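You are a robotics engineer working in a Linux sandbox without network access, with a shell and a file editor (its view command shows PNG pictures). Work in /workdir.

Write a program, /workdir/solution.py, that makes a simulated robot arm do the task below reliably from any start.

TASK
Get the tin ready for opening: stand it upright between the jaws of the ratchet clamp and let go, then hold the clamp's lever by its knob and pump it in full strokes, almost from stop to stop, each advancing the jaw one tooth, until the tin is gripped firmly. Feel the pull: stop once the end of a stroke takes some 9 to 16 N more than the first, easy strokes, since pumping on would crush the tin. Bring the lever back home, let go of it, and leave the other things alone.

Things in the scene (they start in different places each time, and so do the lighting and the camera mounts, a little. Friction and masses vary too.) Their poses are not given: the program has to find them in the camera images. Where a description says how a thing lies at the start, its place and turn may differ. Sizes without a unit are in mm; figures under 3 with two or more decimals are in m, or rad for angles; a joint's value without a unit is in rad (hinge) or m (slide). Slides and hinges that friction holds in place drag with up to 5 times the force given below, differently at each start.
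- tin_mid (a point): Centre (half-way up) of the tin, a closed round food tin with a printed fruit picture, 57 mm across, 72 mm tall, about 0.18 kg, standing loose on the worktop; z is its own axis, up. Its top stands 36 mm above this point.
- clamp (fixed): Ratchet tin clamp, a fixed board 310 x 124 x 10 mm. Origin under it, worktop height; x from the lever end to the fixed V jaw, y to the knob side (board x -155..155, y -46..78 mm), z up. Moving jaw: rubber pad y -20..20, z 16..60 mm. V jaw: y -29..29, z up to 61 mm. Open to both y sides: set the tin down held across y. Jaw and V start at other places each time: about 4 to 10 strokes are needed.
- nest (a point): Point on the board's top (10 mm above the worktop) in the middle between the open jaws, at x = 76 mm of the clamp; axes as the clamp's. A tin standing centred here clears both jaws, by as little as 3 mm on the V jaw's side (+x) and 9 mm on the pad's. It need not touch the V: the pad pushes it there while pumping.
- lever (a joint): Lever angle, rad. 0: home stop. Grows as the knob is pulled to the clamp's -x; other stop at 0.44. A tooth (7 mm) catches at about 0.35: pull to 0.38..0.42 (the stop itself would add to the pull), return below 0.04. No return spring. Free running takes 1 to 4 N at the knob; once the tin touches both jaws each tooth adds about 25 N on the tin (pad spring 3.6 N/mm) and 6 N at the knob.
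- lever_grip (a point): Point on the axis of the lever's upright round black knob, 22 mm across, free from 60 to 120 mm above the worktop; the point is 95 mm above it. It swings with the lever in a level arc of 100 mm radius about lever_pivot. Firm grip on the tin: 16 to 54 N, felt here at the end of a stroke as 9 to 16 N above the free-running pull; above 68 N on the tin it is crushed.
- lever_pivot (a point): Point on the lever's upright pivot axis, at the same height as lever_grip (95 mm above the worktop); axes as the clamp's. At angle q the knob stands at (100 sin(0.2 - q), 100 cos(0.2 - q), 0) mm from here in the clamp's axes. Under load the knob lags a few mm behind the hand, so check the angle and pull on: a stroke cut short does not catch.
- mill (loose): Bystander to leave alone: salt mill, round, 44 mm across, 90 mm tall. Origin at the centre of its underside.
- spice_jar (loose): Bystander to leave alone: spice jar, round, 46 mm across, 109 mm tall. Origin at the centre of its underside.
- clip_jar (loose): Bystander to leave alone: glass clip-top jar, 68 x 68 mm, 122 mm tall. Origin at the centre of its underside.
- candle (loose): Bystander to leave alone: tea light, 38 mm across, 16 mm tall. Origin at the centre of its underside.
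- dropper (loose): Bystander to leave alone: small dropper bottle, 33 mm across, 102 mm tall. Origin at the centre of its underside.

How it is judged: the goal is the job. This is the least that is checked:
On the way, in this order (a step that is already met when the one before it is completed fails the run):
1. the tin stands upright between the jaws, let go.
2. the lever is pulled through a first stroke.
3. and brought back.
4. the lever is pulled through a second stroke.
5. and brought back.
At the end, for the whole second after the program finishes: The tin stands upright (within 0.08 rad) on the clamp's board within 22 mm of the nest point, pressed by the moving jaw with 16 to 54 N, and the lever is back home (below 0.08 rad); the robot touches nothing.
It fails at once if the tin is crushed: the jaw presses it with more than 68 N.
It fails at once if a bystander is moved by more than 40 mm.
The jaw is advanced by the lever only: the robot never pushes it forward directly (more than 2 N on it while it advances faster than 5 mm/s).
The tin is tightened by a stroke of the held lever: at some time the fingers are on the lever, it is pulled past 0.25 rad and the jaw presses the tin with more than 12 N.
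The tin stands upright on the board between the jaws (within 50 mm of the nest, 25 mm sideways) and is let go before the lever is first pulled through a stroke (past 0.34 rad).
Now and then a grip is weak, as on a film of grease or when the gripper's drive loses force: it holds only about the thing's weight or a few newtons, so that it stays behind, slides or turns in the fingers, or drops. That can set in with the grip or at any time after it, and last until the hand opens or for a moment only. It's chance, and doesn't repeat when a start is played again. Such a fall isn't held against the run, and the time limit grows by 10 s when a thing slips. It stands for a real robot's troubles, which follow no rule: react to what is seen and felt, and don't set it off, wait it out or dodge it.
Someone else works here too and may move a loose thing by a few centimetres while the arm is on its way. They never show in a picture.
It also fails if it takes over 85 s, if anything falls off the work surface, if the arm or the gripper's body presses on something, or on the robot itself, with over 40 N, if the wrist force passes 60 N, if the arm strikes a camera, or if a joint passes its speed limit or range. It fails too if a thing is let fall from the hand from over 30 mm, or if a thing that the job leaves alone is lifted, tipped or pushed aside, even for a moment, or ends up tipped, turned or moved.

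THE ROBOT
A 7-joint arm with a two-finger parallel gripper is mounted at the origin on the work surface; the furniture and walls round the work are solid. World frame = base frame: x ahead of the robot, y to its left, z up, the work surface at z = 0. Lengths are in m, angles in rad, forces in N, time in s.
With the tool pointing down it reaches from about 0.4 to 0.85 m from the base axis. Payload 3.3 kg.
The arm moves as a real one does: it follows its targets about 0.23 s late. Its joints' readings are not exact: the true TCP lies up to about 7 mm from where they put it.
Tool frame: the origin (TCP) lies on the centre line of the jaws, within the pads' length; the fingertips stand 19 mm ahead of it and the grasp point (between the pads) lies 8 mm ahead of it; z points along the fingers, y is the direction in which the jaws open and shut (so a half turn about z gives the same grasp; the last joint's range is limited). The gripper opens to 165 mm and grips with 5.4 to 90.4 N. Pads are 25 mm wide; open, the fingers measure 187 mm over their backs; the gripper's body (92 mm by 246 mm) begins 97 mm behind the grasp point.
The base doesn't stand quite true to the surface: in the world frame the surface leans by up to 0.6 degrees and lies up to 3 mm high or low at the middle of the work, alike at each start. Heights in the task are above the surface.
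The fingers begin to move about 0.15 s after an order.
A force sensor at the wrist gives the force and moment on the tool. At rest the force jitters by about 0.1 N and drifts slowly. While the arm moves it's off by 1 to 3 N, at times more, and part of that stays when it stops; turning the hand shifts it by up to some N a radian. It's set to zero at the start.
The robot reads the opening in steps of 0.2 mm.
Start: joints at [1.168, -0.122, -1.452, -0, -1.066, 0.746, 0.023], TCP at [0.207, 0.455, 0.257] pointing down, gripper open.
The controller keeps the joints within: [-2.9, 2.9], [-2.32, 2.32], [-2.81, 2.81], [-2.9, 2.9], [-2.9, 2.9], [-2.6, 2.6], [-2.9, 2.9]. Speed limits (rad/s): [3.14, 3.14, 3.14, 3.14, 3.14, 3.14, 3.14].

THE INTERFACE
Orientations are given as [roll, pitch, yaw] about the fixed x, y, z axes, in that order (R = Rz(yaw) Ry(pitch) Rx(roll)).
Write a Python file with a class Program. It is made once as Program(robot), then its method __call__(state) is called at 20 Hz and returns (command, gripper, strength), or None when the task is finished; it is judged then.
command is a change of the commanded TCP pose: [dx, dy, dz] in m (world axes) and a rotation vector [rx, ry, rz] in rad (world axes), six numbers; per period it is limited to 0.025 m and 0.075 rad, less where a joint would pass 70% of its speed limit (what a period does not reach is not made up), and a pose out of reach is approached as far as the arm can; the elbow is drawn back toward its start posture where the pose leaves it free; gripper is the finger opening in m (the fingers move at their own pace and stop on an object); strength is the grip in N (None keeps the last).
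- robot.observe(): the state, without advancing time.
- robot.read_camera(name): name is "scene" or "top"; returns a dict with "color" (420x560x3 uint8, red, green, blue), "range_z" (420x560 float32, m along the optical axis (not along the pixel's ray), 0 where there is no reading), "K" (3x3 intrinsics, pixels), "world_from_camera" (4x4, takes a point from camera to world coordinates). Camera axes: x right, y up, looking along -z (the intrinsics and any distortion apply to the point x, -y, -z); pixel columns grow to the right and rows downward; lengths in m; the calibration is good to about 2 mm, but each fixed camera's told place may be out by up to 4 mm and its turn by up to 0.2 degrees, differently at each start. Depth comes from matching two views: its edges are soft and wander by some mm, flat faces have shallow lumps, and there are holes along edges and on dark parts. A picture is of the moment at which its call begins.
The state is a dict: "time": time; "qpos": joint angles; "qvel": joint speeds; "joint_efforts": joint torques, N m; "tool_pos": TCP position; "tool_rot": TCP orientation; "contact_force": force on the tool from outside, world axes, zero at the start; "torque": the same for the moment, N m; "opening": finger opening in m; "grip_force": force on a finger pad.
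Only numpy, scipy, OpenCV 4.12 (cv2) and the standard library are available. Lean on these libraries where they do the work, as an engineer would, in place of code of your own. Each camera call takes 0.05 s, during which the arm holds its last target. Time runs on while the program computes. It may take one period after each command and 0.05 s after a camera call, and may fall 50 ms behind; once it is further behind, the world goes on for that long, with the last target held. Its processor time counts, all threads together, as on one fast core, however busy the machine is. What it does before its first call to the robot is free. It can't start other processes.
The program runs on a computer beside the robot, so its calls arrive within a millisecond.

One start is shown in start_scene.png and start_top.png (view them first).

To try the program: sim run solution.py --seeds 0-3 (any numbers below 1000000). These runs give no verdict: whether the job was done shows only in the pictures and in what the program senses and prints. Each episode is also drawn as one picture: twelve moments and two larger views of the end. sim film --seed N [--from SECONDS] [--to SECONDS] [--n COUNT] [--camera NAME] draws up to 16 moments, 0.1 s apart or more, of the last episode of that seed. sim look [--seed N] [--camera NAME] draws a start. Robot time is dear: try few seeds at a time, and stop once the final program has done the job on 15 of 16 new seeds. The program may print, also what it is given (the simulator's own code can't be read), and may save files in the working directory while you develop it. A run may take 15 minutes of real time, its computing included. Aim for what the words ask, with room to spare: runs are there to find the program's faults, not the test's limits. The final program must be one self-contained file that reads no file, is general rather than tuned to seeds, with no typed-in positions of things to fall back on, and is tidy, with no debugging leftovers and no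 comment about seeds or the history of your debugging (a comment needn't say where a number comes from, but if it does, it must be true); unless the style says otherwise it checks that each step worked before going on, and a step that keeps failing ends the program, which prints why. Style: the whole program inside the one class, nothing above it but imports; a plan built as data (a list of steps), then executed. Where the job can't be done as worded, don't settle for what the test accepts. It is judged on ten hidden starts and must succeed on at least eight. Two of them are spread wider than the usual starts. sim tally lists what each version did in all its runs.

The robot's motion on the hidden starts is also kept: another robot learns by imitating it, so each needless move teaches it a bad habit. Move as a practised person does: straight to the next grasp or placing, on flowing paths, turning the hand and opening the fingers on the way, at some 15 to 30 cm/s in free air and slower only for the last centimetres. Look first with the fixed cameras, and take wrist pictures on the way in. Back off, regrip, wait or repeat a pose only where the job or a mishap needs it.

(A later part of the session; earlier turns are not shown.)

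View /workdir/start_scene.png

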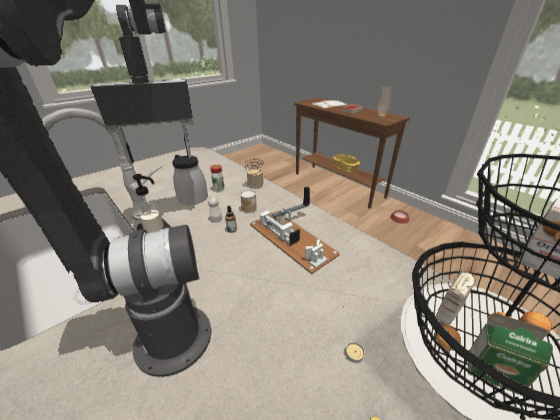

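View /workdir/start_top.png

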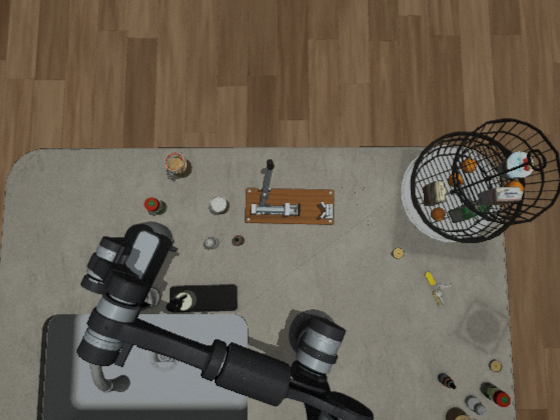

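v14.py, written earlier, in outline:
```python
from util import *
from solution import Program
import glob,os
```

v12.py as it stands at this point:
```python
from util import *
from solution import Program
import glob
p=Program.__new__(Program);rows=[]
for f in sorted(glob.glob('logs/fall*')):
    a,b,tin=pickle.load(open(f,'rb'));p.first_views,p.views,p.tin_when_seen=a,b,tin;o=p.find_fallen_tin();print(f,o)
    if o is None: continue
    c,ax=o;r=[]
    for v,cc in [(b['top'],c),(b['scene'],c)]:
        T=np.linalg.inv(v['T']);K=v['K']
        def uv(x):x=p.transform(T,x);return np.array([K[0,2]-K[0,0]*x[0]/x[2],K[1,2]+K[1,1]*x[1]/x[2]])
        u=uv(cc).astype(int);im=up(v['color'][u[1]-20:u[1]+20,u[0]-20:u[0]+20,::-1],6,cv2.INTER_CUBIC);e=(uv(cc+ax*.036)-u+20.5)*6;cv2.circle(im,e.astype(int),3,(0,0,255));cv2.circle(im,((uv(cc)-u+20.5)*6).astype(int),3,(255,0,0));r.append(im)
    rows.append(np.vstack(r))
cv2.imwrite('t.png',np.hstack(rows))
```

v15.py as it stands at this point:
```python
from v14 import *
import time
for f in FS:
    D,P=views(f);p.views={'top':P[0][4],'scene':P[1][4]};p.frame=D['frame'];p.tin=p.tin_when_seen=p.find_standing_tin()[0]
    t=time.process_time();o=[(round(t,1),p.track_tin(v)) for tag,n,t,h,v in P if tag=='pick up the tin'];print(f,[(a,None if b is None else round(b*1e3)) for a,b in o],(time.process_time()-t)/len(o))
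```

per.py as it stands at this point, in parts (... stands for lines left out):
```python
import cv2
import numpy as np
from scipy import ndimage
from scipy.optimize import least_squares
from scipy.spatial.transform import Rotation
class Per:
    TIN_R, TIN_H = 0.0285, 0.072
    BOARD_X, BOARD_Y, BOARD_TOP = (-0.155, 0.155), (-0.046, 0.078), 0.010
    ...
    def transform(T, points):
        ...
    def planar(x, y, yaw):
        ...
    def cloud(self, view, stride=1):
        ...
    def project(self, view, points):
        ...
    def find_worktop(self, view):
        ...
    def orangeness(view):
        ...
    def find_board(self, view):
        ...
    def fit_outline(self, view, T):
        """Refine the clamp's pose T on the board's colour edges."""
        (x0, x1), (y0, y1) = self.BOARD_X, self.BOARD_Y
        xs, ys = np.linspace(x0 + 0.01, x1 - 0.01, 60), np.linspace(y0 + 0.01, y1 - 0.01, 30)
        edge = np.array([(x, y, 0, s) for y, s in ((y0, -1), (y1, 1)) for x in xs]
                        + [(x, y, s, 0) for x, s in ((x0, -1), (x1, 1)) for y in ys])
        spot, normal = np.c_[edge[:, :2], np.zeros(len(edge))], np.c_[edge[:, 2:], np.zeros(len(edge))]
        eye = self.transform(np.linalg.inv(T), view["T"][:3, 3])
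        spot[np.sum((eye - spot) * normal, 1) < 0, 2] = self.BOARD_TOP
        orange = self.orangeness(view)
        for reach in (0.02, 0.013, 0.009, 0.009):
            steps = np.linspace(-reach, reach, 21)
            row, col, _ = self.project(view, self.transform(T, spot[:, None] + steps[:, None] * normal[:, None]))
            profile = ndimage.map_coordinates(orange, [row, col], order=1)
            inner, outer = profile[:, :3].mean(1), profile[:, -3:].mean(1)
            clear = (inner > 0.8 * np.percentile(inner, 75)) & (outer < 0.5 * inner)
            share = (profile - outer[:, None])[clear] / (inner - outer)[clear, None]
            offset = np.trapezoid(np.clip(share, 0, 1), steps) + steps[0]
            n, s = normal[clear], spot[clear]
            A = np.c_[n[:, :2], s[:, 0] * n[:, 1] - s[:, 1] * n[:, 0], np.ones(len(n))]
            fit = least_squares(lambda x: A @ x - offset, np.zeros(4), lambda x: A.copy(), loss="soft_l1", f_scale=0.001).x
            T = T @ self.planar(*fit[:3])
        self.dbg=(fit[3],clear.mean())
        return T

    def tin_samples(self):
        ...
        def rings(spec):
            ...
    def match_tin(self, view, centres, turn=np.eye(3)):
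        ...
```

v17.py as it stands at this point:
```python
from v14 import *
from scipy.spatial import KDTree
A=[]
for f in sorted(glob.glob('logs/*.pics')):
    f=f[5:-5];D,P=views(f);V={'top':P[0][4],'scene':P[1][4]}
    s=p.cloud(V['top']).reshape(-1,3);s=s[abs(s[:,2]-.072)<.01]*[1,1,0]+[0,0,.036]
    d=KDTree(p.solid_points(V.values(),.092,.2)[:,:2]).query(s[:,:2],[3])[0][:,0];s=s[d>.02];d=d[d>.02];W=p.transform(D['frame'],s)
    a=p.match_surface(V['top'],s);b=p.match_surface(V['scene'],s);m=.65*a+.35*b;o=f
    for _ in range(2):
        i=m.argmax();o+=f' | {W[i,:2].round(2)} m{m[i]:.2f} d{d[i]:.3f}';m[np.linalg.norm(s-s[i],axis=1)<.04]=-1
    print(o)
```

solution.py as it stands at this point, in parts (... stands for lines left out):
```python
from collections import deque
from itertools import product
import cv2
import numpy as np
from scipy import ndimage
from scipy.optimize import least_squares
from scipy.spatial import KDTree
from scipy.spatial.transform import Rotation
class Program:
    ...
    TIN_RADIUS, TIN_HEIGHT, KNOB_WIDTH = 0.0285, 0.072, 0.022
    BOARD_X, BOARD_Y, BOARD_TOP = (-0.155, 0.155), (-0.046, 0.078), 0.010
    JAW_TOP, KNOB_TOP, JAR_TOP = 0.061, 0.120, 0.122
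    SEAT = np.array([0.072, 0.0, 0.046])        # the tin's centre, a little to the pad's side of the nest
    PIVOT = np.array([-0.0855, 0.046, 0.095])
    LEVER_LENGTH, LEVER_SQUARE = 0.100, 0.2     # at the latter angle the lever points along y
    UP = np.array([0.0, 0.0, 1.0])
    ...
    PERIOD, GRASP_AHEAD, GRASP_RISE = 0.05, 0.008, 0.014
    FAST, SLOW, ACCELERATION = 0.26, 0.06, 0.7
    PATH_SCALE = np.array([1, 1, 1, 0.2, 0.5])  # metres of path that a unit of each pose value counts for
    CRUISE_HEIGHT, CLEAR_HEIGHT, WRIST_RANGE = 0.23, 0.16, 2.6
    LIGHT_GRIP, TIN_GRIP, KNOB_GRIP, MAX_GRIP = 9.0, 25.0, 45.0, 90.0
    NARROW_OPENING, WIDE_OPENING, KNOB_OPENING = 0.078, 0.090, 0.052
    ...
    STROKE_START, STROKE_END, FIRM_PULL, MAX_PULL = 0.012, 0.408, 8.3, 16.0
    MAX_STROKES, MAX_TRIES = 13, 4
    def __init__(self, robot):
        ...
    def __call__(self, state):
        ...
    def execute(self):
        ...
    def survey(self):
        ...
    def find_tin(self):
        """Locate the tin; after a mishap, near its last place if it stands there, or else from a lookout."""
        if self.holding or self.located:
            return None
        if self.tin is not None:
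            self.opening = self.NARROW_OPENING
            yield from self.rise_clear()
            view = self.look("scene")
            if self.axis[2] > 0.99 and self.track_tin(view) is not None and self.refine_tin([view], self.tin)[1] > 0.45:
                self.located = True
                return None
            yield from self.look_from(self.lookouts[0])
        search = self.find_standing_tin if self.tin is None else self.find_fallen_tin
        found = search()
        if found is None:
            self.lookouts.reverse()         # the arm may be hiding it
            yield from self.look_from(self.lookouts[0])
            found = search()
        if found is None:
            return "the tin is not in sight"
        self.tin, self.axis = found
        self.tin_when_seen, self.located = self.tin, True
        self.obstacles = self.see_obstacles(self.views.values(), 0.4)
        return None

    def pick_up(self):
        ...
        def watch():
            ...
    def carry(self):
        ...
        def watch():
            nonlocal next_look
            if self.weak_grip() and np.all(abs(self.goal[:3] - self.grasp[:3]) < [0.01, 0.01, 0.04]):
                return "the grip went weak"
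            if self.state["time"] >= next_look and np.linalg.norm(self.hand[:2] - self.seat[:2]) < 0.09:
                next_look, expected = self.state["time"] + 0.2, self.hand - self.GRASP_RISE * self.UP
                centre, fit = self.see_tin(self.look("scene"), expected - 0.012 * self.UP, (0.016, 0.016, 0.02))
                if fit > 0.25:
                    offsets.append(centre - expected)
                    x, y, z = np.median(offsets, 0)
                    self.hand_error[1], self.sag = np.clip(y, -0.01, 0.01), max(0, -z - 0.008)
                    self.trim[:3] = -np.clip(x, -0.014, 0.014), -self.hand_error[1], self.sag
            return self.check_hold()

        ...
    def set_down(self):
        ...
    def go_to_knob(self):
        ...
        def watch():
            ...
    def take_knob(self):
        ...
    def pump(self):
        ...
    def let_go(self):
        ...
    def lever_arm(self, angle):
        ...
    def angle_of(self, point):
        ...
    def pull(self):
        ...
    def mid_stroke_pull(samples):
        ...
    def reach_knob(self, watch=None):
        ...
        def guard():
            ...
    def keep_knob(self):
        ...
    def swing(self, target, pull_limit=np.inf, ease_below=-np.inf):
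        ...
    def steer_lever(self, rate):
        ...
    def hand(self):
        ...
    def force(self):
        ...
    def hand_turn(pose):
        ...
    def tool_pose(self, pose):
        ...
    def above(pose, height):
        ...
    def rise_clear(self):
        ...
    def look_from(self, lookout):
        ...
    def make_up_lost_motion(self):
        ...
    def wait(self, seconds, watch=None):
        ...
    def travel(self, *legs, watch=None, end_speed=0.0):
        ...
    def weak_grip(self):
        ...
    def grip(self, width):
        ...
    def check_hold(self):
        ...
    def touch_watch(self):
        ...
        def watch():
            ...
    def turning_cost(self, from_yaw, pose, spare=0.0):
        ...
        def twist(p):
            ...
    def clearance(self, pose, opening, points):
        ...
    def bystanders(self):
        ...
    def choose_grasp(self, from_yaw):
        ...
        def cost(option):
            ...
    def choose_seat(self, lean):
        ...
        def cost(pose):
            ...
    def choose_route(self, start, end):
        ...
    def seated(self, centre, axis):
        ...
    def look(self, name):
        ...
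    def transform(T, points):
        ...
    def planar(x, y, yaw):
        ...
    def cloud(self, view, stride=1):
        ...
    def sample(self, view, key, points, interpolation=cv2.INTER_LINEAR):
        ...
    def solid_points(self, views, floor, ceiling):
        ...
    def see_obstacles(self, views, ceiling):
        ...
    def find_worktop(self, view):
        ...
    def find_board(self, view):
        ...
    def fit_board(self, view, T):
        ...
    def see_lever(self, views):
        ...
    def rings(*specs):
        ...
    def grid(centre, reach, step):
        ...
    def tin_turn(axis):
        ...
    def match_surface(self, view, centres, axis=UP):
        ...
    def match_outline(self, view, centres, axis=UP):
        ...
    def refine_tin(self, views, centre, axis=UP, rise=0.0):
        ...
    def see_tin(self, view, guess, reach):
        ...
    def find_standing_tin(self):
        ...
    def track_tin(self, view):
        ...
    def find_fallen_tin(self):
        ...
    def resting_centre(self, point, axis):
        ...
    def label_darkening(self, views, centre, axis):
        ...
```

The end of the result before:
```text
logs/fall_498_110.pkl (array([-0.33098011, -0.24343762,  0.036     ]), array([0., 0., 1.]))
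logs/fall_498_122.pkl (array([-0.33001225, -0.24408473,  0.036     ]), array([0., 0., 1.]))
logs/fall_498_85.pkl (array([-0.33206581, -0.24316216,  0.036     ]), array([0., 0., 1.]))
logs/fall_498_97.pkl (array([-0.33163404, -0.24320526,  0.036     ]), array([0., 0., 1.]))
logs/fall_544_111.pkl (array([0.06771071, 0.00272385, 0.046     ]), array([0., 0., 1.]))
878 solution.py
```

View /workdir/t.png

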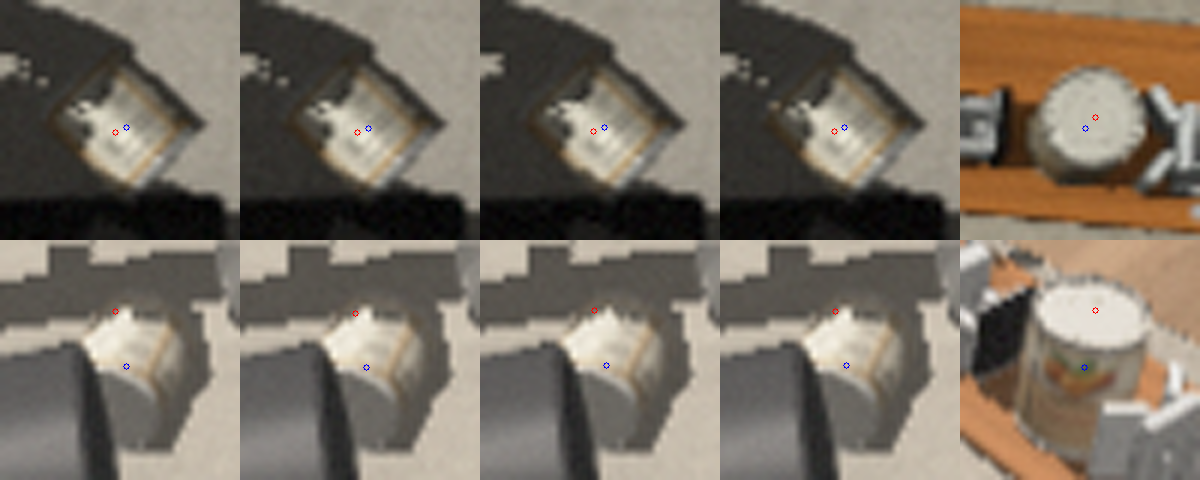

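```bash
cd /workdir; cat > v18.py <<'E'
from v14 import *
rows=[]
for f in('507_-80','506_-7','502_-77'):
    D,P=views(f)
    for tag,n,t,h,v in [x for x in P if x[0][:5]=='carry'][-2:]:
        e=h-[0,0,.014];c,fit=p.see_tin(v,e-[0,0,.012],(.016,.016,.02));print(f,t,h.round(3),((c-e)*1e3).round(1),fit)
        T=np.linalg.inv(v['T']);K=v['K']
        def uv(x):x=p.transform(T,x);return np.stack([K[0,2]-K[0,0]*x[...,0]/x[...,2],K[1,2]+K[1,1]*x[...,1]/x[...,2]],-1)
        u=uv(e).astype(int);sl=np.s_[u[1]-20:u[1]+20,u[0]-20:u[0]+20];im=up(v['color'][sl][...,::-1],7,cv2.INTER_CUBIC)
        for q in (uv(c+p.rings((.0285,.036,24),(.0285,-.036,24)))-u+20.5)*7:cv2.circle(im,q.astype(int),1,(0,0,255))
        rows.append(np.vstack([im,up(cm(np.where(v['range_z'][sl]>0,v['range_z'][sl]+p.transform(T,e)[2],np.nan),-.07,.07),7)]))
cv2.imwrite('t.png',np.hstack(rows))
E
python3 v18.py; sed -n '330,$p' solution.py
```

View /workdir/t.png

```text
507_-80 9.125 [-0.007 -0.027  0.153] [ 3.9  6.1 -5.8] 0.8448673091857835
507_-80 9.325 [ 0.038 -0.012  0.152] [ 2.9 -0.9 -5.5] 0.8584351215963761
506_-7 4.925 [-0.012 -0.027  0.152] [-0.8  4.  -6. ] 0.700294674617169
506_-7 5.125 [ 0.033 -0.013  0.152] [-3.  -1.1 -5.1] 0.751042531294978
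502_-77 5.1167 [-0.01  -0.026  0.152] [-3.2  0.7 -4.3] 0.7648875432044784
502_-77 5.3167 [ 0.036 -0.013  0.15 ] [-2.3 -0.6 -4.4] 0.7829953314204886
        self.lever = self.see_lever([self.look("scene")])
        return None if self.lever < 0.11 else "the lever is not home"

    # ------------------------------------------------------------------ the lever

    def lever_arm(self, angle):
        return self.LEVER_LENGTH * np.array([np.sin(self.LEVER_SQUARE - angle), np.cos(self.LEVER_SQUARE - angle), 0])

    def angle_of(self, point):
        return self.LEVER_SQUARE - np.arctan2(*(point[:2] - self.pivot[:2]))

    @property
    def pull(self):
        """The hand's whole moment about the pivot, as a force at the knob; the grip passes on twist too."""
        moment = np.cross(self.lever_arm(self.angle_of(self.hand)), self.force) + self.state["torque"] @ self.frame[:3, :3]
        return -moment[2] / self.LEVER_LENGTH

    @staticmethod
    def mid_stroke_pull(samples):
        return np.median(samples[np.argsort(abs(samples[:, 0] - 0.22))[:4], 1])

    def reach_knob(self, watch=None):
        """Bring the open fingers down on either side of the knob, closing along its swing."""
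        knob = self.PIVOT + self.lever_arm(self.lever) - self.hand_error
        yaws = np.pi / 2 - self.LEVER_SQUARE + self.lever + np.pi * np.arange(-2, 3)
        pose = min((np.r_[knob, yaw, 0] for yaw in yaws), key=lambda p: self.turning_cost(self.goal[3], p, 0.4))
        height, rest = self.CLEAR_HEIGHT, self.force

        def guard():
            if self.goal[2] < self.KNOB_TOP + 0.01 and self.force[2] - rest[2] > 9:
                return "the fingers bumped into something"
            return watch and watch()

        legs = [(self.above(self.goal, height), self.FAST, 0.05)] if self.goal[2] < height - 0.01 else []
        trouble = yield from self.travel(*legs, (self.above(pose, height), self.FAST, 0.022), (pose, 0.11, 0), watch=guard)
        self.at_knob = not trouble
        if self.at_knob:
            yield from self.wait(0.15)
        return trouble

    def keep_knob(self):
        """Take a fresh grip if this one has gone weak; False if the knob is no longer held."""
        if self.weak_grip() or abs(self.state["opening"] - self.KNOB_WIDTH) > 0.004:
            self.opening = self.KNOB_WIDTH + 0.025
            yield from self.wait(0.4)
            return (yield from self.grip(self.KNOB_WIDTH))
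        return True

    def swing(self, target, pull_limit=np.inf, ease_below=-np.inf):
        """Swing the lever to a measured angle, or until the pull reaches the limit.

        The arm is late and gives under load, so the command steers by the measured angle plus
        the motion still to come. Once the pull is below ease_below the grip is eased, so that no twist
        is left in it to flick the lever on letting go. Returns the (angle, pull) samples, or None.
        """
        sign, rate, samples = np.sign(target - self.angle_of(self.hand)), 0.0, []
        for _ in range(round(4 / self.PERIOD)):
            if not (yield from self.keep_knob()):
                return None
            angle = self.angle_of(self.hand)
            samples.append((angle, self.pull))
            if sign * (target - angle) < 0.012 or min(pull for _, pull in samples[-2:]) > pull_limit:
                return np.array(samples)
            if abs(self.pull - self.pull_at_rest) > 28:
                return None
            if self.pull < ease_below and angle < 0.3:
                self.strength = self.LIGHT_GRIP
            to_go = sign * (target - angle - (self.lead - self.expected))
            top_rate = 0.8 if self.pull < pull_limit - 9 else 0.45
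            rate = np.clip(8 * to_go + 0.04, 0, min(rate + 0.25, top_rate))
            self.steer_lever(sign * rate)
            yield
        return None

    def steer_lever(self, rate):
        """Move the command along the knob's arc, turning the hand with it and giving way to side loads."""
        self.expected += 0.35 * (self.recent[0] - self.expected)    # the arm answers some periods late, then eases in
        self.lead += rate * self.PERIOD
        self.recent.append(self.lead)
        outward, load = self.lever_arm(self.lead) / self.LEVER_LENGTH, self.force - self.force_at_rest
        self.arc_centre = self.arc_centre + 1.5e-5 * (outward * (load @ outward) + [0, 0, load[2]])
        self.knob_yaw += 0.001 * self.state["torque"][2]
        self.goal = np.r_[self.arc_centre + self.lever_arm(self.lead), self.knob_yaw + self.lead, 0]

    # ------------------------------------------------------------------ the hand and the arm

    @property
    def hand(self):
        """The grasp point, as the joints give it."""
        ahead = Rotation.from_euler("xyz", self.state["tool_rot"]).apply([0, 0, self.GRASP_AHEAD])
        return self.transform(np.linalg.inv(self.frame), self.state["tool_pos"] + ahead)

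    @property
    def force(self):
        return self.state["contact_force"] @ self.frame[:3, :3]

    @staticmethod
    def hand_turn(pose):
        return Rotation.from_euler("xyz", [np.pi, pose[4], pose[3]])

    def tool_pose(self, pose):
        turn = Rotation.from_matrix(self.frame[:3, :3]) * self.hand_turn(pose)
        return self.transform(self.frame, pose[:3]) - turn.apply([0, 0, self.GRASP_AHEAD]), turn

    @staticmethod
    def above(pose, height):
        return np.r_[pose[:2], height, pose[3:]]

    def rise_clear(self):
        yield from self.travel((self.above(self.goal, max(self.goal[2], self.CLEAR_HEIGHT)), self.FAST, 0))
        yield from self.wait(0.25)

    def look_from(self, lookout):
        """Take the arm out of the way and take new pictures."""
        yield from self.travel((self.above(self.goal, lookout[2]), self.FAST, 0.08), (lookout, self.FAST, 0))
        yield from self.wait(0.3)
        self.views = {name: self.look(name) for name in self.mounts}

    def make_up_lost_motion(self):
        """Leaning the hand can run a joint into its limits, and the controller drops what it could not do."""
        yield from self.wait(0.6)
        self.sent = self.state["tool_pos"], Rotation.from_euler("xyz", self.state["tool_rot"])
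        yield from self.wait(0.3)

    def wait(self, seconds, watch=None):
        end = self.state["time"] + seconds - 1e-3
        while self.state["time"] < end:
            yield
            if trouble := watch and watch():
                return trouble
        return None

    def travel(self, *legs, watch=None, end_speed=0.0):
        """Follow legs of (pose, speed, corner radius) in one flowing motion.

        watch is called each period: it may shift the rest of the path through self.trim,
        or stop the motion by returning a reason, which is passed on.
        """
        scale = self.PATH_SCALE
        knots = np.array([self.goal] + [pose for pose, _, _ in legs] + [legs[-1][0]]) * scale
        path, limits, t = [knots[:1]], [legs[0][1]], np.linspace(0, 1, 21)[1:, None]
        for (_, speed, radius), corner, after in zip(legs, knots[1:], knots[2:]):
            start = path[-1][-1]
            enter, leave = (corner + (p - corner) * min(1, radius / (np.linalg.norm(p - corner) + 1e-9))
                            for p in (start, after))
            path += [start + t * (enter - start), (1 - t) ** 2 * enter + 2 * t * (1 - t) * corner + t ** 2 * leave]
            limits += [speed] * (2 * len(t))
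        path, limits = np.concatenate(path), np.array(limits)
        along = np.r_[0, np.cumsum(np.linalg.norm(np.diff(path, axis=0), axis=1) + 1e-9)]
        limits[-1] = max(end_speed, 0.01)
        done, speed, trim, self.trim = 0.0, self.carried_speed, np.zeros(5), np.zeros(5)
        self.carried_speed = 0.0
        while done < along[-1] or np.linalg.norm((self.trim - trim) * scale) > 0.002:
            ahead = along >= min(done, along[-1])
            room = np.maximum(along[ahead] - done - speed * self.dt / 2, 0)
            speed = min(speed + self.ACCELERATION * self.dt, limits[ahead][0],
                        np.sqrt(limits[ahead] ** 2 + 2 * self.ACCELERATION * room).min())
            done += speed * self.dt
            trim += (self.trim - trim) * self.dt * min(7, 0.15 / (np.linalg.norm((self.trim - trim) * scale) + 1e-9))
            self.goal = np.array([np.interp(done, along, column) for column in path.T]) / scale + trim
            yield
            if trouble := watch and watch():
                return trouble
        self.carried_speed = end_speed
        return None

    def weak_grip(self):
        return self.state["grip_force"] < 0.5 * min(self.strength, self.TIN_GRIP)

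    def grip(self, width):
        """Close the fingers; True once they hold something of this width firmly."""
        for _ in range(3):
            self.opening, steady = 0.0, 0
            for _ in range(round(1 / self.PERIOD)):
                yield
                fits = abs(self.state["opening"] - width) < 0.004
                steady = steady + 1 if fits and not self.weak_grip() else 0
                if steady == 2:
                    return True
            self.opening = width + 0.021
            if not fits:
                break
            yield from self.wait(0.4)
        return False

    def check_hold(self):
        """Notice a lost tin, and squeeze harder on one that is held weakly."""
        if self.state["opening"] < 0.045:
            self.holding, self.axis = False, self.UP
            self.tin = self.resting_centre(self.hand, self.UP)
            return "the tin slipped out of the fingers"
        if self.weak_grip():
            self.strength = self.MAX_GRIP
        return None

    def touch_watch(self):
        """A watch that stops a descent when the upward force jumps."""
        loads = deque([self.force[2]], 12)

        def watch():
            loads.append(self.force[2])
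            return "touch" if loads[-1] - np.median(loads) > 4 else None

        return watch

    # ------------------------------------------------------------------ choosing poses

    def turning_cost(self, from_yaw, pose, spare=0.0):
        """The turn to a pose in rad, made prohibitive where the last joint would near its limit."""
        def twist(p):
            x, y, _ = self.transform(self.frame, p[:3])
            return p[3] - np.arctan2(y, x)
        wrist = self.start_wrist + twist(self.start) - twist(pose)
        return abs(pose[3] - from_yaw) + 100 * max(0, abs(wrist) + spare - self.WRIST_RANGE)

    def clearance(self, pose, opening, points):
        """The gap between the open hand (fingers, body and wrist) and the points, a few strays aside."""
        points = points[np.linalg.norm(points[:, :2] - pose[:2], axis=1) < 0.18 + 0.4 * abs(pose[4])]
        if len(points) < 4:
            return 1.0
        x, y, z = ((points - pose[:3]) @ self.hand_turn(pose).as_matrix()).T
        fingers = abs(x) - 0.0125, abs(abs(y) - opening / 2 - 0.0055) - 0.0055, z - 0.011
        body = abs(x) - 0.046, abs(y) - 0.123, z + 0.097
        wrist = abs(x) - 0.12, abs(y) - 0.12, z + 0.28
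        gaps = np.min([np.linalg.norm(np.maximum(box, 0), axis=0) + np.minimum(np.max(box, 0), 0)
                       for box in (fingers, body, wrist)], 0)
        return np.partition(gaps, 3)[3]

    def bystanders(self):
        """The obstacle points that are not the clamp's jaws or rack."""
        x, y, z = self.obstacles.T
        return self.obstacles[(abs(x) > 0.165) | (abs(y - np.mean(self.BOARD_Y)) > 0.07) | (z > self.JAW_TOP + 0.015)]

    def choose_grasp(self, from_yaw):
        """The pose and opening that keep clear of the neighbours with the least turning.

        A fallen tin is taken with the hand leaning towards its top, ready to stand it up.
        """
        point = self.tin + self.GRASP_RISE * self.axis
        if self.axis[2] > 0.99:
            step = np.pi / 20
            poses = [np.r_[point, k * step, 0] for k in round(from_yaw / step) + np.arange(-16, 17)]
        else:
            yaw, lean = np.arctan2(self.axis[1], self.axis[0]), min(np.arccos(self.axis[2]), np.pi / 4)
            poses = [np.r_[point, yaw + k * np.pi, lean * (-1) ** k] for k in range(-3, 3)]

        def cost(option):
            pose, opening = option
            turning = self.turning_cost(from_yaw, pose) + abs((pose[3] + np.pi / 2) % np.pi - np.pi / 2)
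            if turning > 10:
                return np.inf
            return turning - 250 * min(self.clearance(pose, opening, self.obstacles), 0.022) - 80 * opening

        return min(((pose, opening) for pose in poses for opening in (self.NARROW_OPENING, self.WIDE_OPENING)), key=cost)

    def choose_seat(self, lean):
        """The hand's pose with the tin standing in the clamp, held across y as far as there is room."""
        point, things = self.SEAT + [self.seat_shifts[0], 0, self.GRASP_RISE], self.bystanders()

        def cost(pose):
            return (self.turning_cost(self.goal[3], pose) + 4 * abs(np.sin(pose[3]))
                    - 250 * min(self.clearance(pose, self.NARROW_OPENING, things), 0.02))

        return min((np.r_[point, k * np.pi + skew, lean] for k in range(-2, 3) for skew in (0, -0.15, 0.15, -0.3, 0.3)), key=cost)

    def choose_route(self, start, end):
        """A via point that takes the tin round the tall things if a small bend will do, and the height to clear.

        Glass shows poorly in depth, so any jar that is passed closely counts as the tallest.
        """
        things = self.bystanders()
        things = things[(things[:, 2] > 0.04) & (np.linalg.norm(things[:, :2] - (start + end) / 2, axis=1) < 0.4), :2]
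        things = KDTree(np.r_[things, self.rings((0.01, 0, 8))[:, :2] + (self.PIVOT + self.lever_arm(self.lever))[:2]])
        way, base = end - start, np.linalg.inv(self.frame)[:2, 3]
        aside = np.array([-way[1], way[0]]) / max(np.linalg.norm(way), 0.2)
        outermost = max(np.linalg.norm(start - base), np.linalg.norm(end - base))
        routes = []
        for share, bend in product((0.35, 0.6), (0, -0.03, 0.03, -0.06, 0.06, -0.09, 0.09)):
            via = start + share * way + bend * aside
            if bend == 0 or np.linalg.norm(via - base) < outermost:
                gaps = things.query(np.r_[np.linspace(start, via, 12), np.linspace(via, end, 12)], [4])[0]
                length = np.linalg.norm(via - start) + np.linalg.norm(end - via)
                routes.append((length - 0.001 * share - 3 * min(gaps[3:].min(), 0.07), gaps.min(), via))
        _, gap, via = min(routes, key=lambda route: route[0])
        return via, self.JAR_TOP if gap < 0.06 else self.JAW_TOP

    def seated(self, centre, axis):
        return axis[2] > 0.99 and np.all(abs(centre - self.SEAT) < [0.02, 0.014, 0.008])
< truncated lines 295-311 >
...   def planar(x, y, yaw):
        T = np.eye(4)
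        T[:3, :3], T[:2, 3] = Rotation.from_euler("z", yaw).as_matrix(), (x, y)
        return T

    def cloud(self, view, stride=1):
        """The depth image as points, NaN where there is no reading."""
        K, depth = view["K"], view["range_z"][::stride, ::stride]
        row, column = np.indices(depth.shape) * stride
        rays = np.dstack([(column - K[0, 2]) / K[0, 0], (K[1, 2] - row) / K[1, 1], -np.ones(depth.shape)])
        return self.transform(view["T"], rays * np.where(depth > 0, depth, np.nan)[..., None])

    def sample(self, view, key, points, interpolation=cv2.INTER_LINEAR):
        """The values of one of the view's images at a 2-D array of points, and the points' depths."""
        x, y, z = np.moveaxis(self.transform(np.linalg.inv(view["T"]), points).astype(np.float32), -1, 0)
        (fx, _, cx), (_, fy, cy) = view["K"][:2].tolist()
        return cv2.remap(view[key], cx - fx * x / z, cy + fy * y / z, interpolation).astype(np.float32), -z

    def solid_points(self, views, floor, ceiling):
        """The points seen between two heights, without the smear at depth edges."""
        cross = cv2.getStructuringElement(cv2.MORPH_CROSS, (3, 3))
        points = np.concatenate([
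            self.cloud(view, 2)[cv2.morphologyEx(view["range_z"], cv2.MORPH_GRADIENT, cross)[::2, ::2] < 0.04]
            for view in views])
        return points[(points[:, 2] > floor) & (points[:, 2] < ceiling)]

    def see_obstacles(self, views, ceiling):
        """Points of the things on the worktop, other than the tin and the raised hand."""
        points = self.solid_points(views, 0.02, ceiling)
        x, y, z = ((points - self.tin) @ self.tin_turn(self.axis)).T
        tin = (np.hypot(x, y) < self.TIN_RADIUS + 0.014) & (abs(z) < self.TIN_HEIGHT / 2 + 0.014)
        hand = (points[:, 2] > 0.21) & (np.linalg.norm(points[:, :2] - self.hand[:2], axis=1) < 0.2)
        return points[~tin & ~hand]

    # ------------------------------------------------------------------ seeing the clamp

    def find_worktop(self, view):
        """The pose of a frame lying in the worktop."""
        p = self.cloud(view, 3).reshape(-1, 3)
        p = p[(abs(p[:, 2]) < 0.025) & (p[:, 0] > 0.15) & (np.hypot(p[:, 0], p[:, 1]) < 0.85)]
        A, keep = np.c_[p[:, :2], np.ones(len(p))], np.ones(len(p), bool)
        for tolerance in (0.012, 0.008, 0.006, 0.006):
            plane = np.linalg.lstsq(A[keep], p[keep, 2], rcond=None)[0]
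            keep = abs(A @ plane - p[:, 2]) < tolerance
        T = np.eye(4)
        T[:3, :3], T[2, 3] = Rotation.from_rotvec([plane[1], -plane[0], 0]).as_matrix(), plane[2]
        return T

    def find_board(self, view):
        """The clamp's pose in a levelled view, from the orange patch of its board's size, or None."""
        p, eye = self.cloud(view), view["T"][:3, 3]
        low = abs(p[..., 2] - self.BOARD_TOP) < 0.018
        orange = low & (view["tint"] > np.median(view["tint"][low]) + 0.16)
        labels, count = ndimage.label(ndimage.binary_closing(orange, iterations=2))
        sizes = np.bincount(labels[orange], minlength=count + 1)
        for label in np.flatnonzero(sizes > 200):
            rays = p[orange & (labels == label)] - eye
            flat = eye[:2] + rays[:, :2] * (self.BOARD_TOP - eye[2]) / rays[:, 2:]
            centre, size, angle = cv2.minAreaRect(flat.astype(np.float32))
            if abs(max(size) - np.ptp(self.BOARD_X)) > 0.04 or abs(min(size) - np.ptp(self.BOARD_Y)) > 0.03:
                continue
            T = self.planar(*centre, np.radians(angle + 90 * (size[0] < size[1])))
            x, y, z = self.transform(np.linalg.inv(T), p.reshape(-1, 3)).T
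            if np.median(x[(abs(x) < 0.11) & (abs(y) < 0.06) & (abs(z - 0.048) < 0.02)]) > 0:
                T = T @ self.planar(0, 0, np.pi)    # the rack and the lever belong on the -x half
            return self.fit_board(view, T @ self.planar(0, -np.mean(self.BOARD_Y), 0))
        return None

    def fit_board(self, view, T):
        """The clamp's pose T refined on the colour edges of its board, or None if too few show."""
        (x0, x1), (y0, y1) = self.BOARD_X, self.BOARD_Y
        edges = np.array([(x, y, 0, 0, s, 0) for y, s in ((y0, -1), (y1, 1)) for x in np.linspace(x0 + 0.01, x1 - 0.01, 60)]
                         + [(x, y, 0, s, 0, 0) for x, s in ((x0, -1), (x1, 1)) for y in np.linspace(y0 + 0.01, y1 - 0.01, 30)])
        spots, normals = edges[:, :3], edges[:, 3:]
        eye = self.transform(np.linalg.inv(T), view["T"][:3, 3])
        spots[np.sum((eye - spots) * normals, 1) < 0, 2] = self.BOARD_TOP     # the far sides show their top edge
        for reach in (0.02, 0.013, 0.009, 0.009):
            steps = np.linspace(-reach, reach, 21)
            tint, _ = self.sample(view, "tint", self.transform(T, spots[:, None] + steps[:, None] * normals[:, None]))
            inner, outer = tint[:, :3].mean(1), tint[:, -3:].mean(1)
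            clear = (inner > 0.8 * np.percentile(inner, 75)) & (outer < 0.6 * inner)
            if clear.sum() < 40:
                return None
            board_share = (tint - outer[:, None])[clear] / (inner - outer)[clear, None]
            offsets = np.trapezoid(np.clip(board_share, 0, 1), steps) - reach
            A = np.c_[normals[:, :2], np.cross(spots, normals)[:, 2], np.ones(len(spots))][clear]
            fit = least_squares(lambda x: A @ x - offsets, np.zeros(4), loss="soft_l1", f_scale=0.001)
            T = T @ self.planar(*fit.x[:3])
        return T

    def see_lever(self, views):
        """The lever angle at which the black knob is seen."""
        angles = np.arange(-0.1, 0.55, 0.005)
        knobs = self.PIVOT + np.array([self.lever_arm(angle) for angle in angles])
        body = self.rings(*[(0.008, z, 8) for z in (-0.02, -0.01, 0, 0.01, 0.018)])
        darkness = 0
        for view in views:
            brightness = self.sample(view, "color", knobs[:, None] + body)[0].mean((1, 2))
            darkness = darkness + (brightness.max() - brightness) / (np.ptp(brightness) + 1)
        weights = np.maximum(darkness - 0.8 * darkness.max(), 0) + 1e-9
        return np.clip(weights @ angles / weights.sum(), 0, 0.44)

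    # ------------------------------------------------------------------ seeing the tin

    @staticmethod
    def rings(*specs):
        """Points on rings about z, each given as (radius, height, count)."""
        return np.array([(radius * np.cos(a), radius * np.sin(a), height) for radius, height, count in specs
                         for a in np.arange(count) * 2 * np.pi / count + 100 * height])

    @staticmethod
    def grid(centre, reach, step):
        axes = [np.arange(-round(r / step), round(r / step) + 1) * step for r in reach]
        return centre + np.stack(np.meshgrid(*axes), -1).reshape(-1, 3)

    @staticmethod
    def tin_turn(axis):
        return Rotation.from_euler("yz", [np.arccos(np.clip(axis[2], -1, 1)), np.arctan2(axis[1], axis[0])]).as_matrix()

    def match_surface(self, view, centres, axis=UP):
        """How well a tin with pale ends at each centre explains the depth image.

        1 is a perfect match, 0 a hidden tin and -1 a place where the camera sees through it.
        """
        turn, half = self.tin_turn(axis), self.TIN_HEIGHT / 2
        sight = (view["T"][:3, 3] - centres.mean(0)) @ turn
        side = self.rings(*[(self.TIN_RADIUS, z, 16) for z in (-0.024, -0.008, 0.008, 0.024)])
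        lid = self.rings((0.006, half, 4), (0.014, half, 10), (0.021, half, 16)) * [1, 1, np.sign(sight[2])]
        facing = np.r_[side[:, :2] @ sight[:2] / self.TIN_RADIUS, [abs(sight[2])] * len(lid)] / np.linalg.norm(sight)
        shown = facing > 0.3
        points = centres[:, None] + np.r_[side, lid][shown] @ turn.T
        seen, depth = self.sample(view, "range_z", points, cv2.INTER_NEAREST)
        gap = np.where(seen > 0, seen - depth, -1)
        touching, through = np.exp(-0.5 * (gap / 0.01) ** 2), np.clip((gap - 0.012) / 0.02, 0, 1)
        if shown[-1]:
            tint, _ = self.sample(view, "tint", points[:, -len(lid):])
            touching[:, -len(lid):] *= np.clip((view["worktop_tint"] + 0.06 - tint) / 0.03, -1, 1)
        return (touching - through) @ facing[shown] / facing[shown].sum()

    def match_outline(self, view, centres, axis=UP):
        """The colour contrast, 0 to 1, across the near rim and the flanks of a tin at each centre."""
        turn = self.tin_turn(axis)
        sight = (view["T"][:3, 3] - centres.mean(0)) @ turn
        edge = self.rings((self.TIN_RADIUS, np.sign(sight[2]) * self.TIN_HEIGHT / 2, 24))
        tangents = np.cross([0, 0, 1], edge)
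        if np.hypot(*sight[:2]) > 0.6 * abs(sight[2]):
            flank = np.cross([0, 0, 1], sight) * self.TIN_RADIUS / np.hypot(*sight[:2])
            flanks = [s * flank + [0, 0, z] for s in (-1, 1) for z in np.linspace(-0.03, 0.03, 10)]
            edge, tangents = np.r_[edge, flanks], np.r_[tangents, [[0, 0, 1]] * len(flanks)]
        across = np.cross(tangents, sight)
        across *= 0.0025 / np.linalg.norm(across, axis=1, keepdims=True)
        one, other = (self.sample(view, "color", centres[:, None] + (edge + s * across) @ turn.T)[0] for s in (-1, 1))
        contrast = np.linalg.norm(one - other, axis=2)
        return (contrast / (contrast + 50)).mean(1)

    def refine_tin(self, views, centre, axis=UP, rise=0.0):
        """The tin's centre near a guess, its surface match there and its overall score."""
        spots = self.grid(centre, (0.008, 0.008, rise), 0.002)
        fit = np.mean([self.match_surface(view, spots, axis) for view in views], 0)
        score = fit + 2 * np.mean([self.match_outline(view, spots, axis) for view in views], 0)
        weights = np.maximum(score - score.max() + 0.06, 0)
        return weights @ spots / weights.sum(), fit[score.argmax()], score.max()

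    def see_tin(self, view, guess, reach):
        """The centre of an upright tin within reach of a guess, and its surface match."""
        spots = self.grid(guess, reach, 0.004)
        best = spots[self.match_surface(view, spots).argmax()]
        return self.refine_tin([view], best, rise=min(reach[2], 0.004))[:2]

    def find_standing_tin(self):
        """Centre and axis of the tin standing on the worktop, or None. Unlike a bottle it has nothing above its lid."""
        top, scene = self.views["top"], self.views["scene"]
        spots = self.cloud(top).reshape(-1, 3)
        spots = spots[abs(spots[:, 2] - self.TIN_HEIGHT) < 0.01] * [1, 1, 0] + self.TIN_HEIGHT / 2 * self.UP
        taller = KDTree(self.solid_points([top, scene], self.TIN_HEIGHT + 0.02, 0.2)[:, :2])
        spots = spots[taller.query(spots[:, :2], [3])[0][:, 0] > 0.033]
        if not len(spots):
            return None
        fit = 0.65 * self.match_surface(top, spots) + 0.35 * self.match_surface(scene, spots)
        return (self.refine_tin([top, scene], spots[fit.argmax()])[0], self.UP) if fit.max() > 0.33 else None

    def track_tin(self, view):
        """Follow a standing tin in a scene picture: how far it has moved, or None if it is gone."""
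        _, fit_here, score_here = self.refine_tin([view], self.tin)
        spots = self.grid(self.tin, (0.072, 0.072, 0), 0.004)
        elsewhere = np.linalg.norm(spots - self.tin_when_seen, axis=1) > 0.04
        lookalikes = elsewhere * np.maximum(self.match_surface(self.views["scene"], spots), 0)
        centre, fit, score = self.refine_tin([view], spots[np.argmax(self.match_surface(view, spots) - lookalikes)])
        shift = np.linalg.norm(centre - self.tin)
        margin = 0.3 if shift > 0.02 else -0.05     # after a small move both fits land on the tin
        if fit > 0.25 and shift > 0.009 and score > score_here + margin:
            self.tin = centre
            return shift
        return 0.0 if fit_here > -0.05 else None

    def find_fallen_tin(self):
        """Centre and axis of the tin, standing or not, among what has changed since the survey, or None."""
        views = list(self.views.values())
        now, before = self.cloud(views[0]), self.cloud(self.first_views["top"])
        changed = (now[..., 2] - before[..., 2] > 0.02) | (np.linalg.norm((now - self.tin_when_seen)[..., :2], axis=2) < 0.04)
        changed = ndimage.binary_opening(changed & (now[..., 2] > 0.035) & (now[..., 2] < 0.15), iterations=2)
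        labels, _ = ndimage.label(changed)
        sizes = np.bincount(labels[changed], minlength=1)
        axes = [self.UP]
        axes += [Rotation.from_euler("yz", [tilt, yaw]).apply([0, 0, 1]) for tilt, yaws in
                 ((np.pi / 2, np.arange(18) * np.pi / 18), (0.5, np.arange(12) * np.pi / 6), (1.1, np.arange(12) * np.pi / 6))
                 for yaw in yaws]
        options = []
        for label in np.argsort(-sizes)[:2]:
            if sizes[label] < 60:
                break
            top = np.median(now[labels == label], 0)
            spots = self.grid(top - [0, 0, 0.028], (0.018, 0.018, 0.012), 0.006)
            for axis in axes:
                fit = np.mean([self.match_surface(view, spots, axis) for view in views], 0)
                centre, fit, score = self.refine_tin(views, spots[fit.argmax()], axis, 0.002)
                leaning = 0.01 < axis[2] < 0.99
                options.append((score - 0.1 * leaning, fit, centre, axis))
        if not options:
            return None
        _, fit, centre, axis = max(options, key=lambda option: option[0])
        if fit < 0.35:
            return None
        if axis[2] < 0.01 and self.label_darkening(views, centre, axis) > 0:
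            axis = -axis
        resting = self.resting_centre(centre, axis)
        return (resting if centre[2] < resting[2] + 0.008 else centre), axis

    def resting_centre(self, point, axis):
        """The centre of a tin that rests on the worktop or the board below a point."""
        x, y, _ = point
        floor = self.BOARD_TOP * (self.BOARD_X[0] < x < self.BOARD_X[1] and self.BOARD_Y[0] < y < self.BOARD_Y[1])
        return np.array([x, y, floor + self.TIN_HEIGHT / 2 * axis[2] + self.TIN_RADIUS * np.hypot(*axis[:2])])

    def label_darkening(self, views, centre, axis):
        """Positive if the label grows darker and browner along the axis, as it does towards the tin's foot."""
        halves = [self.rings(*[(self.TIN_RADIUS, s * z, 32) for z in (0.012, 0.017, 0.022)]) for s in (1, -1)]
        points, total = np.array(halves) @ self.tin_turn(axis).T, 0.0
        for view in views:
            sight = view["T"][:3, 3] - centre
            shown = (points - (points @ axis)[..., None] * axis) @ sight > 0.5 * self.TIN_RADIUS * np.linalg.norm(sight)
            brown = self.sample(view, "tint", centre + points)[0] - self.sample(view, "color", centre + points)[0].mean(2) / 400
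            if shown.any(1).all():
                total += brown[0, shown[0]].mean() - brown[1, shown[1]].mean()
        return total
```

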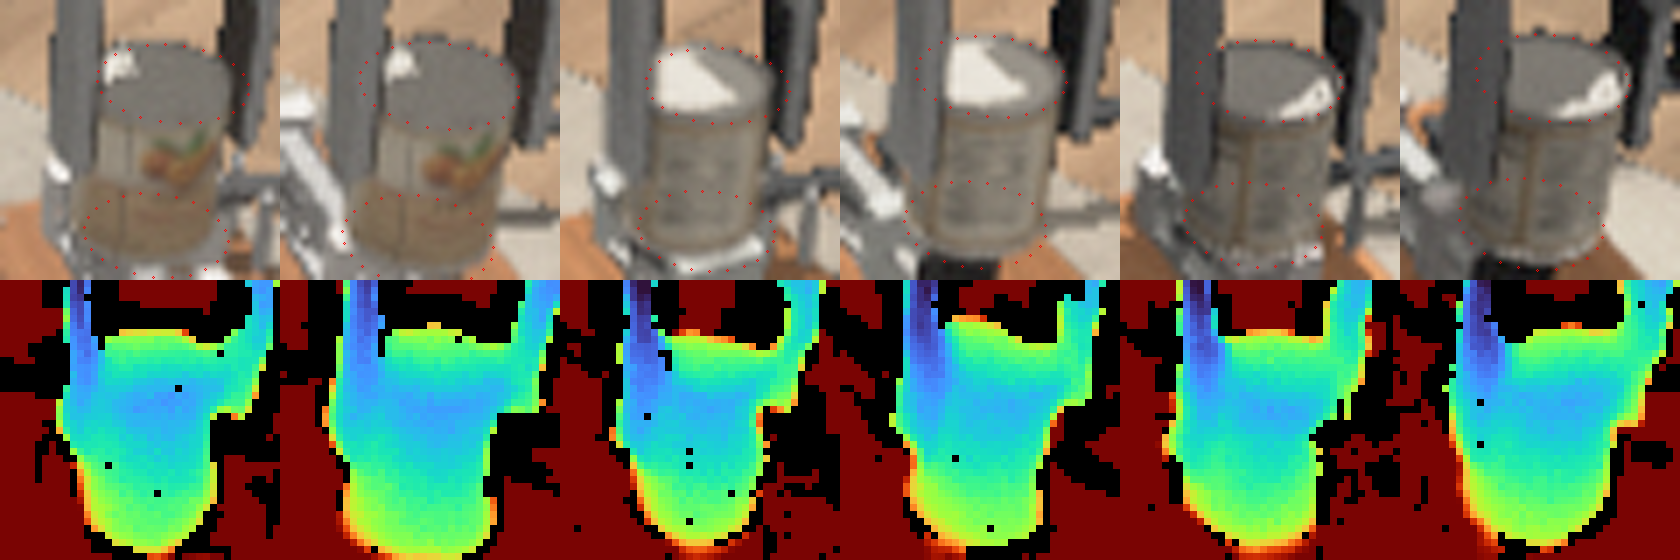

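```bash
cd /workdir; python3 - <<'E'
s=open('solution.py').read()
def rep(a,b):
    global s
    assert s.count(a)==1,(s.count(a),a)
    s=s.replace(a,b)
rep('''            edge, tangents = np.r_[edge, flanks], np.r_[tangents, [[0, 0, 1]] * len(flanks)]
''','''            far_rim = edge[edge[:, :2] @ sight[:2] > 0] * [1, 1, -1]
            edge = np.r_[edge, far_rim, flanks]
            tangents = np.r_[tangents, np.cross(self.UP, far_rim), [self.UP] * len(flanks)]
''')
rep("across the near rim and the flanks of a tin","across the rims and the flanks of a tin")
s=s.replace("np.cross([0, 0, 1], ","np.cross(self.UP, ")
rep("self.seat[:2]) < 0.09:","self.seat[:2]) < 0.125:")
rep('''            spots = self.grid(top - [0, 0, 0.028], (0.018, 0.018, 0.012), 0.006)
            for axis in axes:
''','''            for axis in axes:
                spots = self.grid(top - self.TIN_RADIUS * self.UP, (0.018, 0.018, 0.012), 0.006)
                spots[:, 2] = np.maximum(spots[:, 2], self.resting_centre(top, axis)[2])
''')
rep("spots[fit.argmax()], axis, 0.002)","spots[fit.argmax()], axis)")
rep('''        resting = self.resting_centre(centre, axis)
        return (resting if centre[2] < resting[2] + 0.008 else centre), axis
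''','''        return centre, axis
''')
rep('''        changed = (now[..., 2] - before[..., 2] > 0.02) | (np.linalg.norm((now - self.tin_when_seen)[..., :2], axis=2) < 0.04)
''','''        old_place = np.linalg.norm((now - self.tin_when_seen)[..., :2], axis=2) < 0.04
        changed = old_place | (now[..., 2] - before[..., 2] > 0.02)
''')
rep('''        axes = [self.UP]
        axes += [Rotation.from_euler("yz", [tilt, yaw]).apply([0, 0, 1]) for tilt, yaws in
                 ((np.pi / 2, np.arange(18) * np.pi / 18), (0.5, np.arange(12) * np.pi / 6), (1.1, np.arange(12) * np.pi / 6))
                 for yaw in yaws]
''','''        attitudes = [(0, 0), *product([90], range(0, 180, 10)), *product([30, 60], range(0, 360, 30))]
        axes = Rotation.from_euler("yz", attitudes, degrees=True).apply(self.UP)
''')
rep('''            if self.axis[2] > 0.99 and self.track_tin(view) is not None and self.refine_tin([view], self.tin)[1] > 0.45:
''','''            tracked = self.axis[2] > 0.99 and self.track_tin(view) is not None
            if tracked and self.refine_tin([view], self.tin)[1] > 0.45:
''')
rep('''        moment = np.cross(self.lever_arm(self.angle_of(self.hand)), self.force) + self.state["torque"] @ self.frame[:3, :3]
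        return -moment[2] / self.LEVER_LENGTH
''','''        moment = np.cross(self.lever_arm(self.angle_of(self.hand)), self.force)[2] + self.state["torque"][2]
        return -moment / self.LEVER_LENGTH
''')
rep('''        trouble = yield from self.travel(*legs, (self.above(pose, height), self.FAST, 0.022), (pose, 0.11, 0), watch=guard)
''','''        legs += [(self.above(pose, height), self.FAST, 0.022), (pose, 0.11, 0)]
        trouble = yield from self.travel(*legs, watch=guard)
''')
rep("return min(((pose, opening) for pose in poses for opening in (self.NARROW_OPENING, self.WIDE_OPENING)), key=cost)","return min(product(poses, (self.NARROW_OPENING, self.WIDE_OPENING)), key=cost)")
rep('''        return min((np.r_[point, k * np.pi + skew, lean] for k in range(-2, 3) for skew in (0, -0.15, 0.15, -0.3, 0.3)), key=cost)
''','''        yaws = [k * np.pi + skew for k in range(-2, 3) for skew in (0, -0.15, 0.15, -0.3, 0.3)]
        return min((np.r_[point, yaw, lean] for yaw in yaws), key=cost)
''')
rep('''        things = things[(things[:, 2] > 0.04) & (np.linalg.norm(things[:, :2] - (start + end) / 2, axis=1) < 0.4), :2]
        things = KDTree(np.r_[things, self.rings((0.01, 0, 8))[:, :2] + (self.PIVOT + self.lever_arm(self.lever))[:2]])
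''','''        tall = things[(things[:, 2] > 0.04) & (np.linalg.norm(things[:, :2] - (start + end) / 2, axis=1) < 0.4)]
        knob = self.PIVOT + self.lever_arm(self.lever) + self.rings((self.KNOB_WIDTH / 2, 0, 8))
        things = KDTree(np.r_[tall, knob][:, :2])
''')
rep('''        edges = np.array([(x, y, 0, 0, s, 0) for y, s in ((y0, -1), (y1, 1)) for x in np.linspace(x0 + 0.01, x1 - 0.01, 60)]
                         + [(x, y, 0, s, 0, 0) for x, s in ((x0, -1), (x1, 1)) for y in np.linspace(y0 + 0.01, y1 - 0.01, 30)])
''','''        xs, ys = np.linspace(x0 + 0.01, x1 - 0.01, 60), np.linspace(y0 + 0.01, y1 - 0.01, 30)
        edges = np.array([(x, y, 0, 0, s, 0) for y, s in ((y0, -1), (y1, 1)) for x in xs]
                         + [(x, y, 0, s, 0, 0) for x, s in ((x0, -1), (x1, 1)) for y in ys])
''')
rep('''        one, other = (self.sample(view, "color", centres[:, None] + (edge + s * across) @ turn.T)[0] for s in (-1, 1))
''','''        one, other = (self.sample(view, "color", centres[:, None] + points @ turn.T)[0]
                      for points in (edge - across, edge + across))
''')
rep('''            brown = self.sample(view, "tint", centre + points)[0] - self.sample(view, "color", centre + points)[0].mean(2) / 400
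''','''            tint, color = (self.sample(view, key, centre + points)[0] for key in ("tint", "color"))
            brown = tint - color.mean(2) / 400
''')
open('solution.py','w').write(s)
E
awk 'length>120{print FILENAME": "FNR": "length}' solution.py; python3 v12.py; python3 v18.py; OMP_NUM_THREADS=1 python3 v15.py 2>&1 | tail -8
cat > v19.py <<'E'
from v14 import *
for f in sorted(glob.glob('logs/*.pics')):
    f=f[5:-5];D,P=views(f);o=''
    for tag,n,t,h,v in [x for x in P if x[0][:5]=='carry'][-3:]:
        e=h-[0,0,.014];c,fit=p.see_tin(v,e-[0,0,.012],(.016,.016,.02));o+=f' {((c-e)*1e3).round()}'
    g=[x for x in P if x[0][:5]=='go to'];dn=[l for l in D['log'] if l['tag'][:5]=='stand']
    if g: c,fit=p.see_tin(g[-1][4],p.SEAT,(.024,.024,0));o+=f'  truth {((c-dn[-1]["hand"])[:2]*1e3).round()} {fit:.2f}'
    print(f,o)
E
python3 v19.py
```

```text
logs/fall_498_110.pkl (array([-0.33301093, -0.24089558,  0.0285    ]), array([ 6.42787610e-01, -7.66044443e-01, -1.52655666e-16]))
logs/fall_498_122.pkl (array([-0.33163317, -0.23891815,  0.0285    ]), array([ 6.42787610e-01, -7.66044443e-01, -1.52655666e-16]))
logs/fall_498_85.pkl (array([-0.333206  , -0.23838131,  0.0285    ]), array([ 6.42787610e-01, -7.66044443e-01, -1.52655666e-16]))
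logs/fall_498_97.pkl (array([-0.33296502, -0.23895548,  0.0285    ]), array([ 6.42787610e-01, -7.66044443e-01, -1.52655666e-16]))
logs/fall_544_111.pkl (array([0.06794315, 0.00139954, 0.046     ]), array([0., 0., 1.]))
507_-80 9.125 [-0.007 -0.027  0.153] [ 4.2  4.4 -5.9] 0.8448673091857835
507_-80 9.325 [ 0.038 -0.012  0.152] [ 1.9 -1.  -5.4] 0.8428247325921238
506_-7 4.925 [-0.012 -0.027  0.152] [-1.   4.  -5.9] 0.7335162959318239
506_-7 5.125 [ 0.033 -0.013  0.152] [-3.3 -1.1 -4.8] 0.751042531294978
502_-77 5.1167 [-0.01  -0.026  0.152] [-2.7  0.5 -4.4] 0.8141016704692894
502_-77 5.3167 [ 0.036 -0.013  0.15 ] [-3.  -0.5 -4.1] 0.7630087985116254
455_-23 [(0.3, 0), (0.7, 0), (1.0, 0), (1.3, 0), (1.6, 0), (1.9, 0), (2.2, 0)] 0.018348662142857148
502_-77 [(0.3, 0), (0.6, 0), (1.0, 0), (1.3, 0), (1.6, 0), (1.9, 0)] 0.018297466999999994
430_-12 [(0.3, 0), (0.6, 0), (1.0, 0), (1.3, 0), (1.6, 24), (1.9, 0), (2.2, 0)] 0.017810825428571438
510_-25 [(0.3, 0), (0.6, 0), (0.9, 0), (1.2, 14), (1.5, 0), (1.8, 0), (2.1, 0), (2.4, 0), (2.7, 0)] 0.019532727777777776
455_-27 [(0.3, 0), (0.6, 0), (1.0, 0), (1.3, 0), (1.6, 0), (1.9, 0), (2.2, 0)] 0.017147223285714292
511_105 [(0.3, 0), (0.6, 0), (0.9, 0), (1.2, 0), (1.5, 29), (1.8, 0), (2.1, 0)] 0.015001620571428573
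467_-89 [(0.3, 0), (0.7, 0), (1.0, 0), (1.3, 0), (1.6, 0), (1.9, 0)] 0.018680129500000014
434_-30 [(0.3, 0), (0.6, 0), (0.9, 0), (1.2, 0), (1.5, 0), (1.8, 0), (2.1, 0)] 0.01887297271428569
414_-95   truth [ 1. -8.] 0.88
427_28  [-5. -6. -4.] [-6. -3. -3.]  truth [-6. -4.] 0.82
430_-12  [-2. -1. -3.] [-1. -1. -3.]  truth [-2. -3.] 0.82
434_-30  [-7.  2. -5.] [-5. -2. -2.]  truth [-6. -2.] 0.91
442_-10  [-5. -5. -2.] [-5. -6. -2.]  truth [-6. -8.] 0.86
450_-17  [ 0. -0. -5.] [ 3.  0. -5.] [ 1. -1. -6.]  truth [-2. -7.] 0.80
453_-115   truth [-2. -3.] 0.89
455_-23  [-4. -5. -5.] [-5. -2. -3.]  truth [-4. -4.] 0.83
455_-27  [-1. -1. -3.] [-2. -3. -4.]  truth [-1. -5.] 0.81
458_-13  [-3. -7. -4.] [-4. -3. -4.] [-3. -6. -3.]  truth [-3. -6.] 0.83
462_-42  [-6. -5. -3.] [-5. -5. -2.]  truth [-4. -6.] 0.84
467_-89  [-3. -5. -3.] [-5. -6. -4.]  truth [-5. -8.] 0.87
469_-29  [-8. -3. -6.] [-9. -2. -5.]  truth [-7. -4.] 0.83
469_100   truth [ 1. -3.] 0.77
476_-56  [-1. -4. -6.] [ 0. -6. -5.]  truth [ 4. -6.] 0.73
495_30  [-3.  1. -4.] [-2.  1. -3.]  truth [-1. -2.] 0.82
498_19  [-11.  19.   9.]
499_-89  [-2. -4. -3.] [-4.  0. -2.]  truth [-2. -4.] 0.79
499_69  [-6. -8. -1.] [-6. -8. -3.]  truth [-6. -8.] 0.62
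501_-10  [-3. -9. -6.] [-4. -8. -5.]  truth [ -3. -10.] 0.88
502_-77  [-3.  1. -4.] [-3. -1. -4.]  truth [-0. -4.] 0.77
506_-7  [-1.  4. -6.] [-3. -1. -5.]  truth [-2. -3.] 0.64
507_-80  [ 4.  4. -6.] [ 2. -1. -5.]  truth [ 4. -3.] 0.76
510_-25  [-5. -2. -8.] [-5. -4. -7.] [-5. -4. -9.]  truth [-6. -5.] 0.86
510_-62   truth [-3. -1.] 0.75
511_105  [-2. -3. -2.] [-2. -4. -2.]  truth [-2. -4.] 0.67
514_-107  [-1. -5. -3.] [-1. -7. -1.]  truth [-2. -8.] 0.85
516_-86   truth [-1. -5.] 0.75
520_109 
544_-49  [-0. -3. -5.] [ 1. -0. -6.]
```

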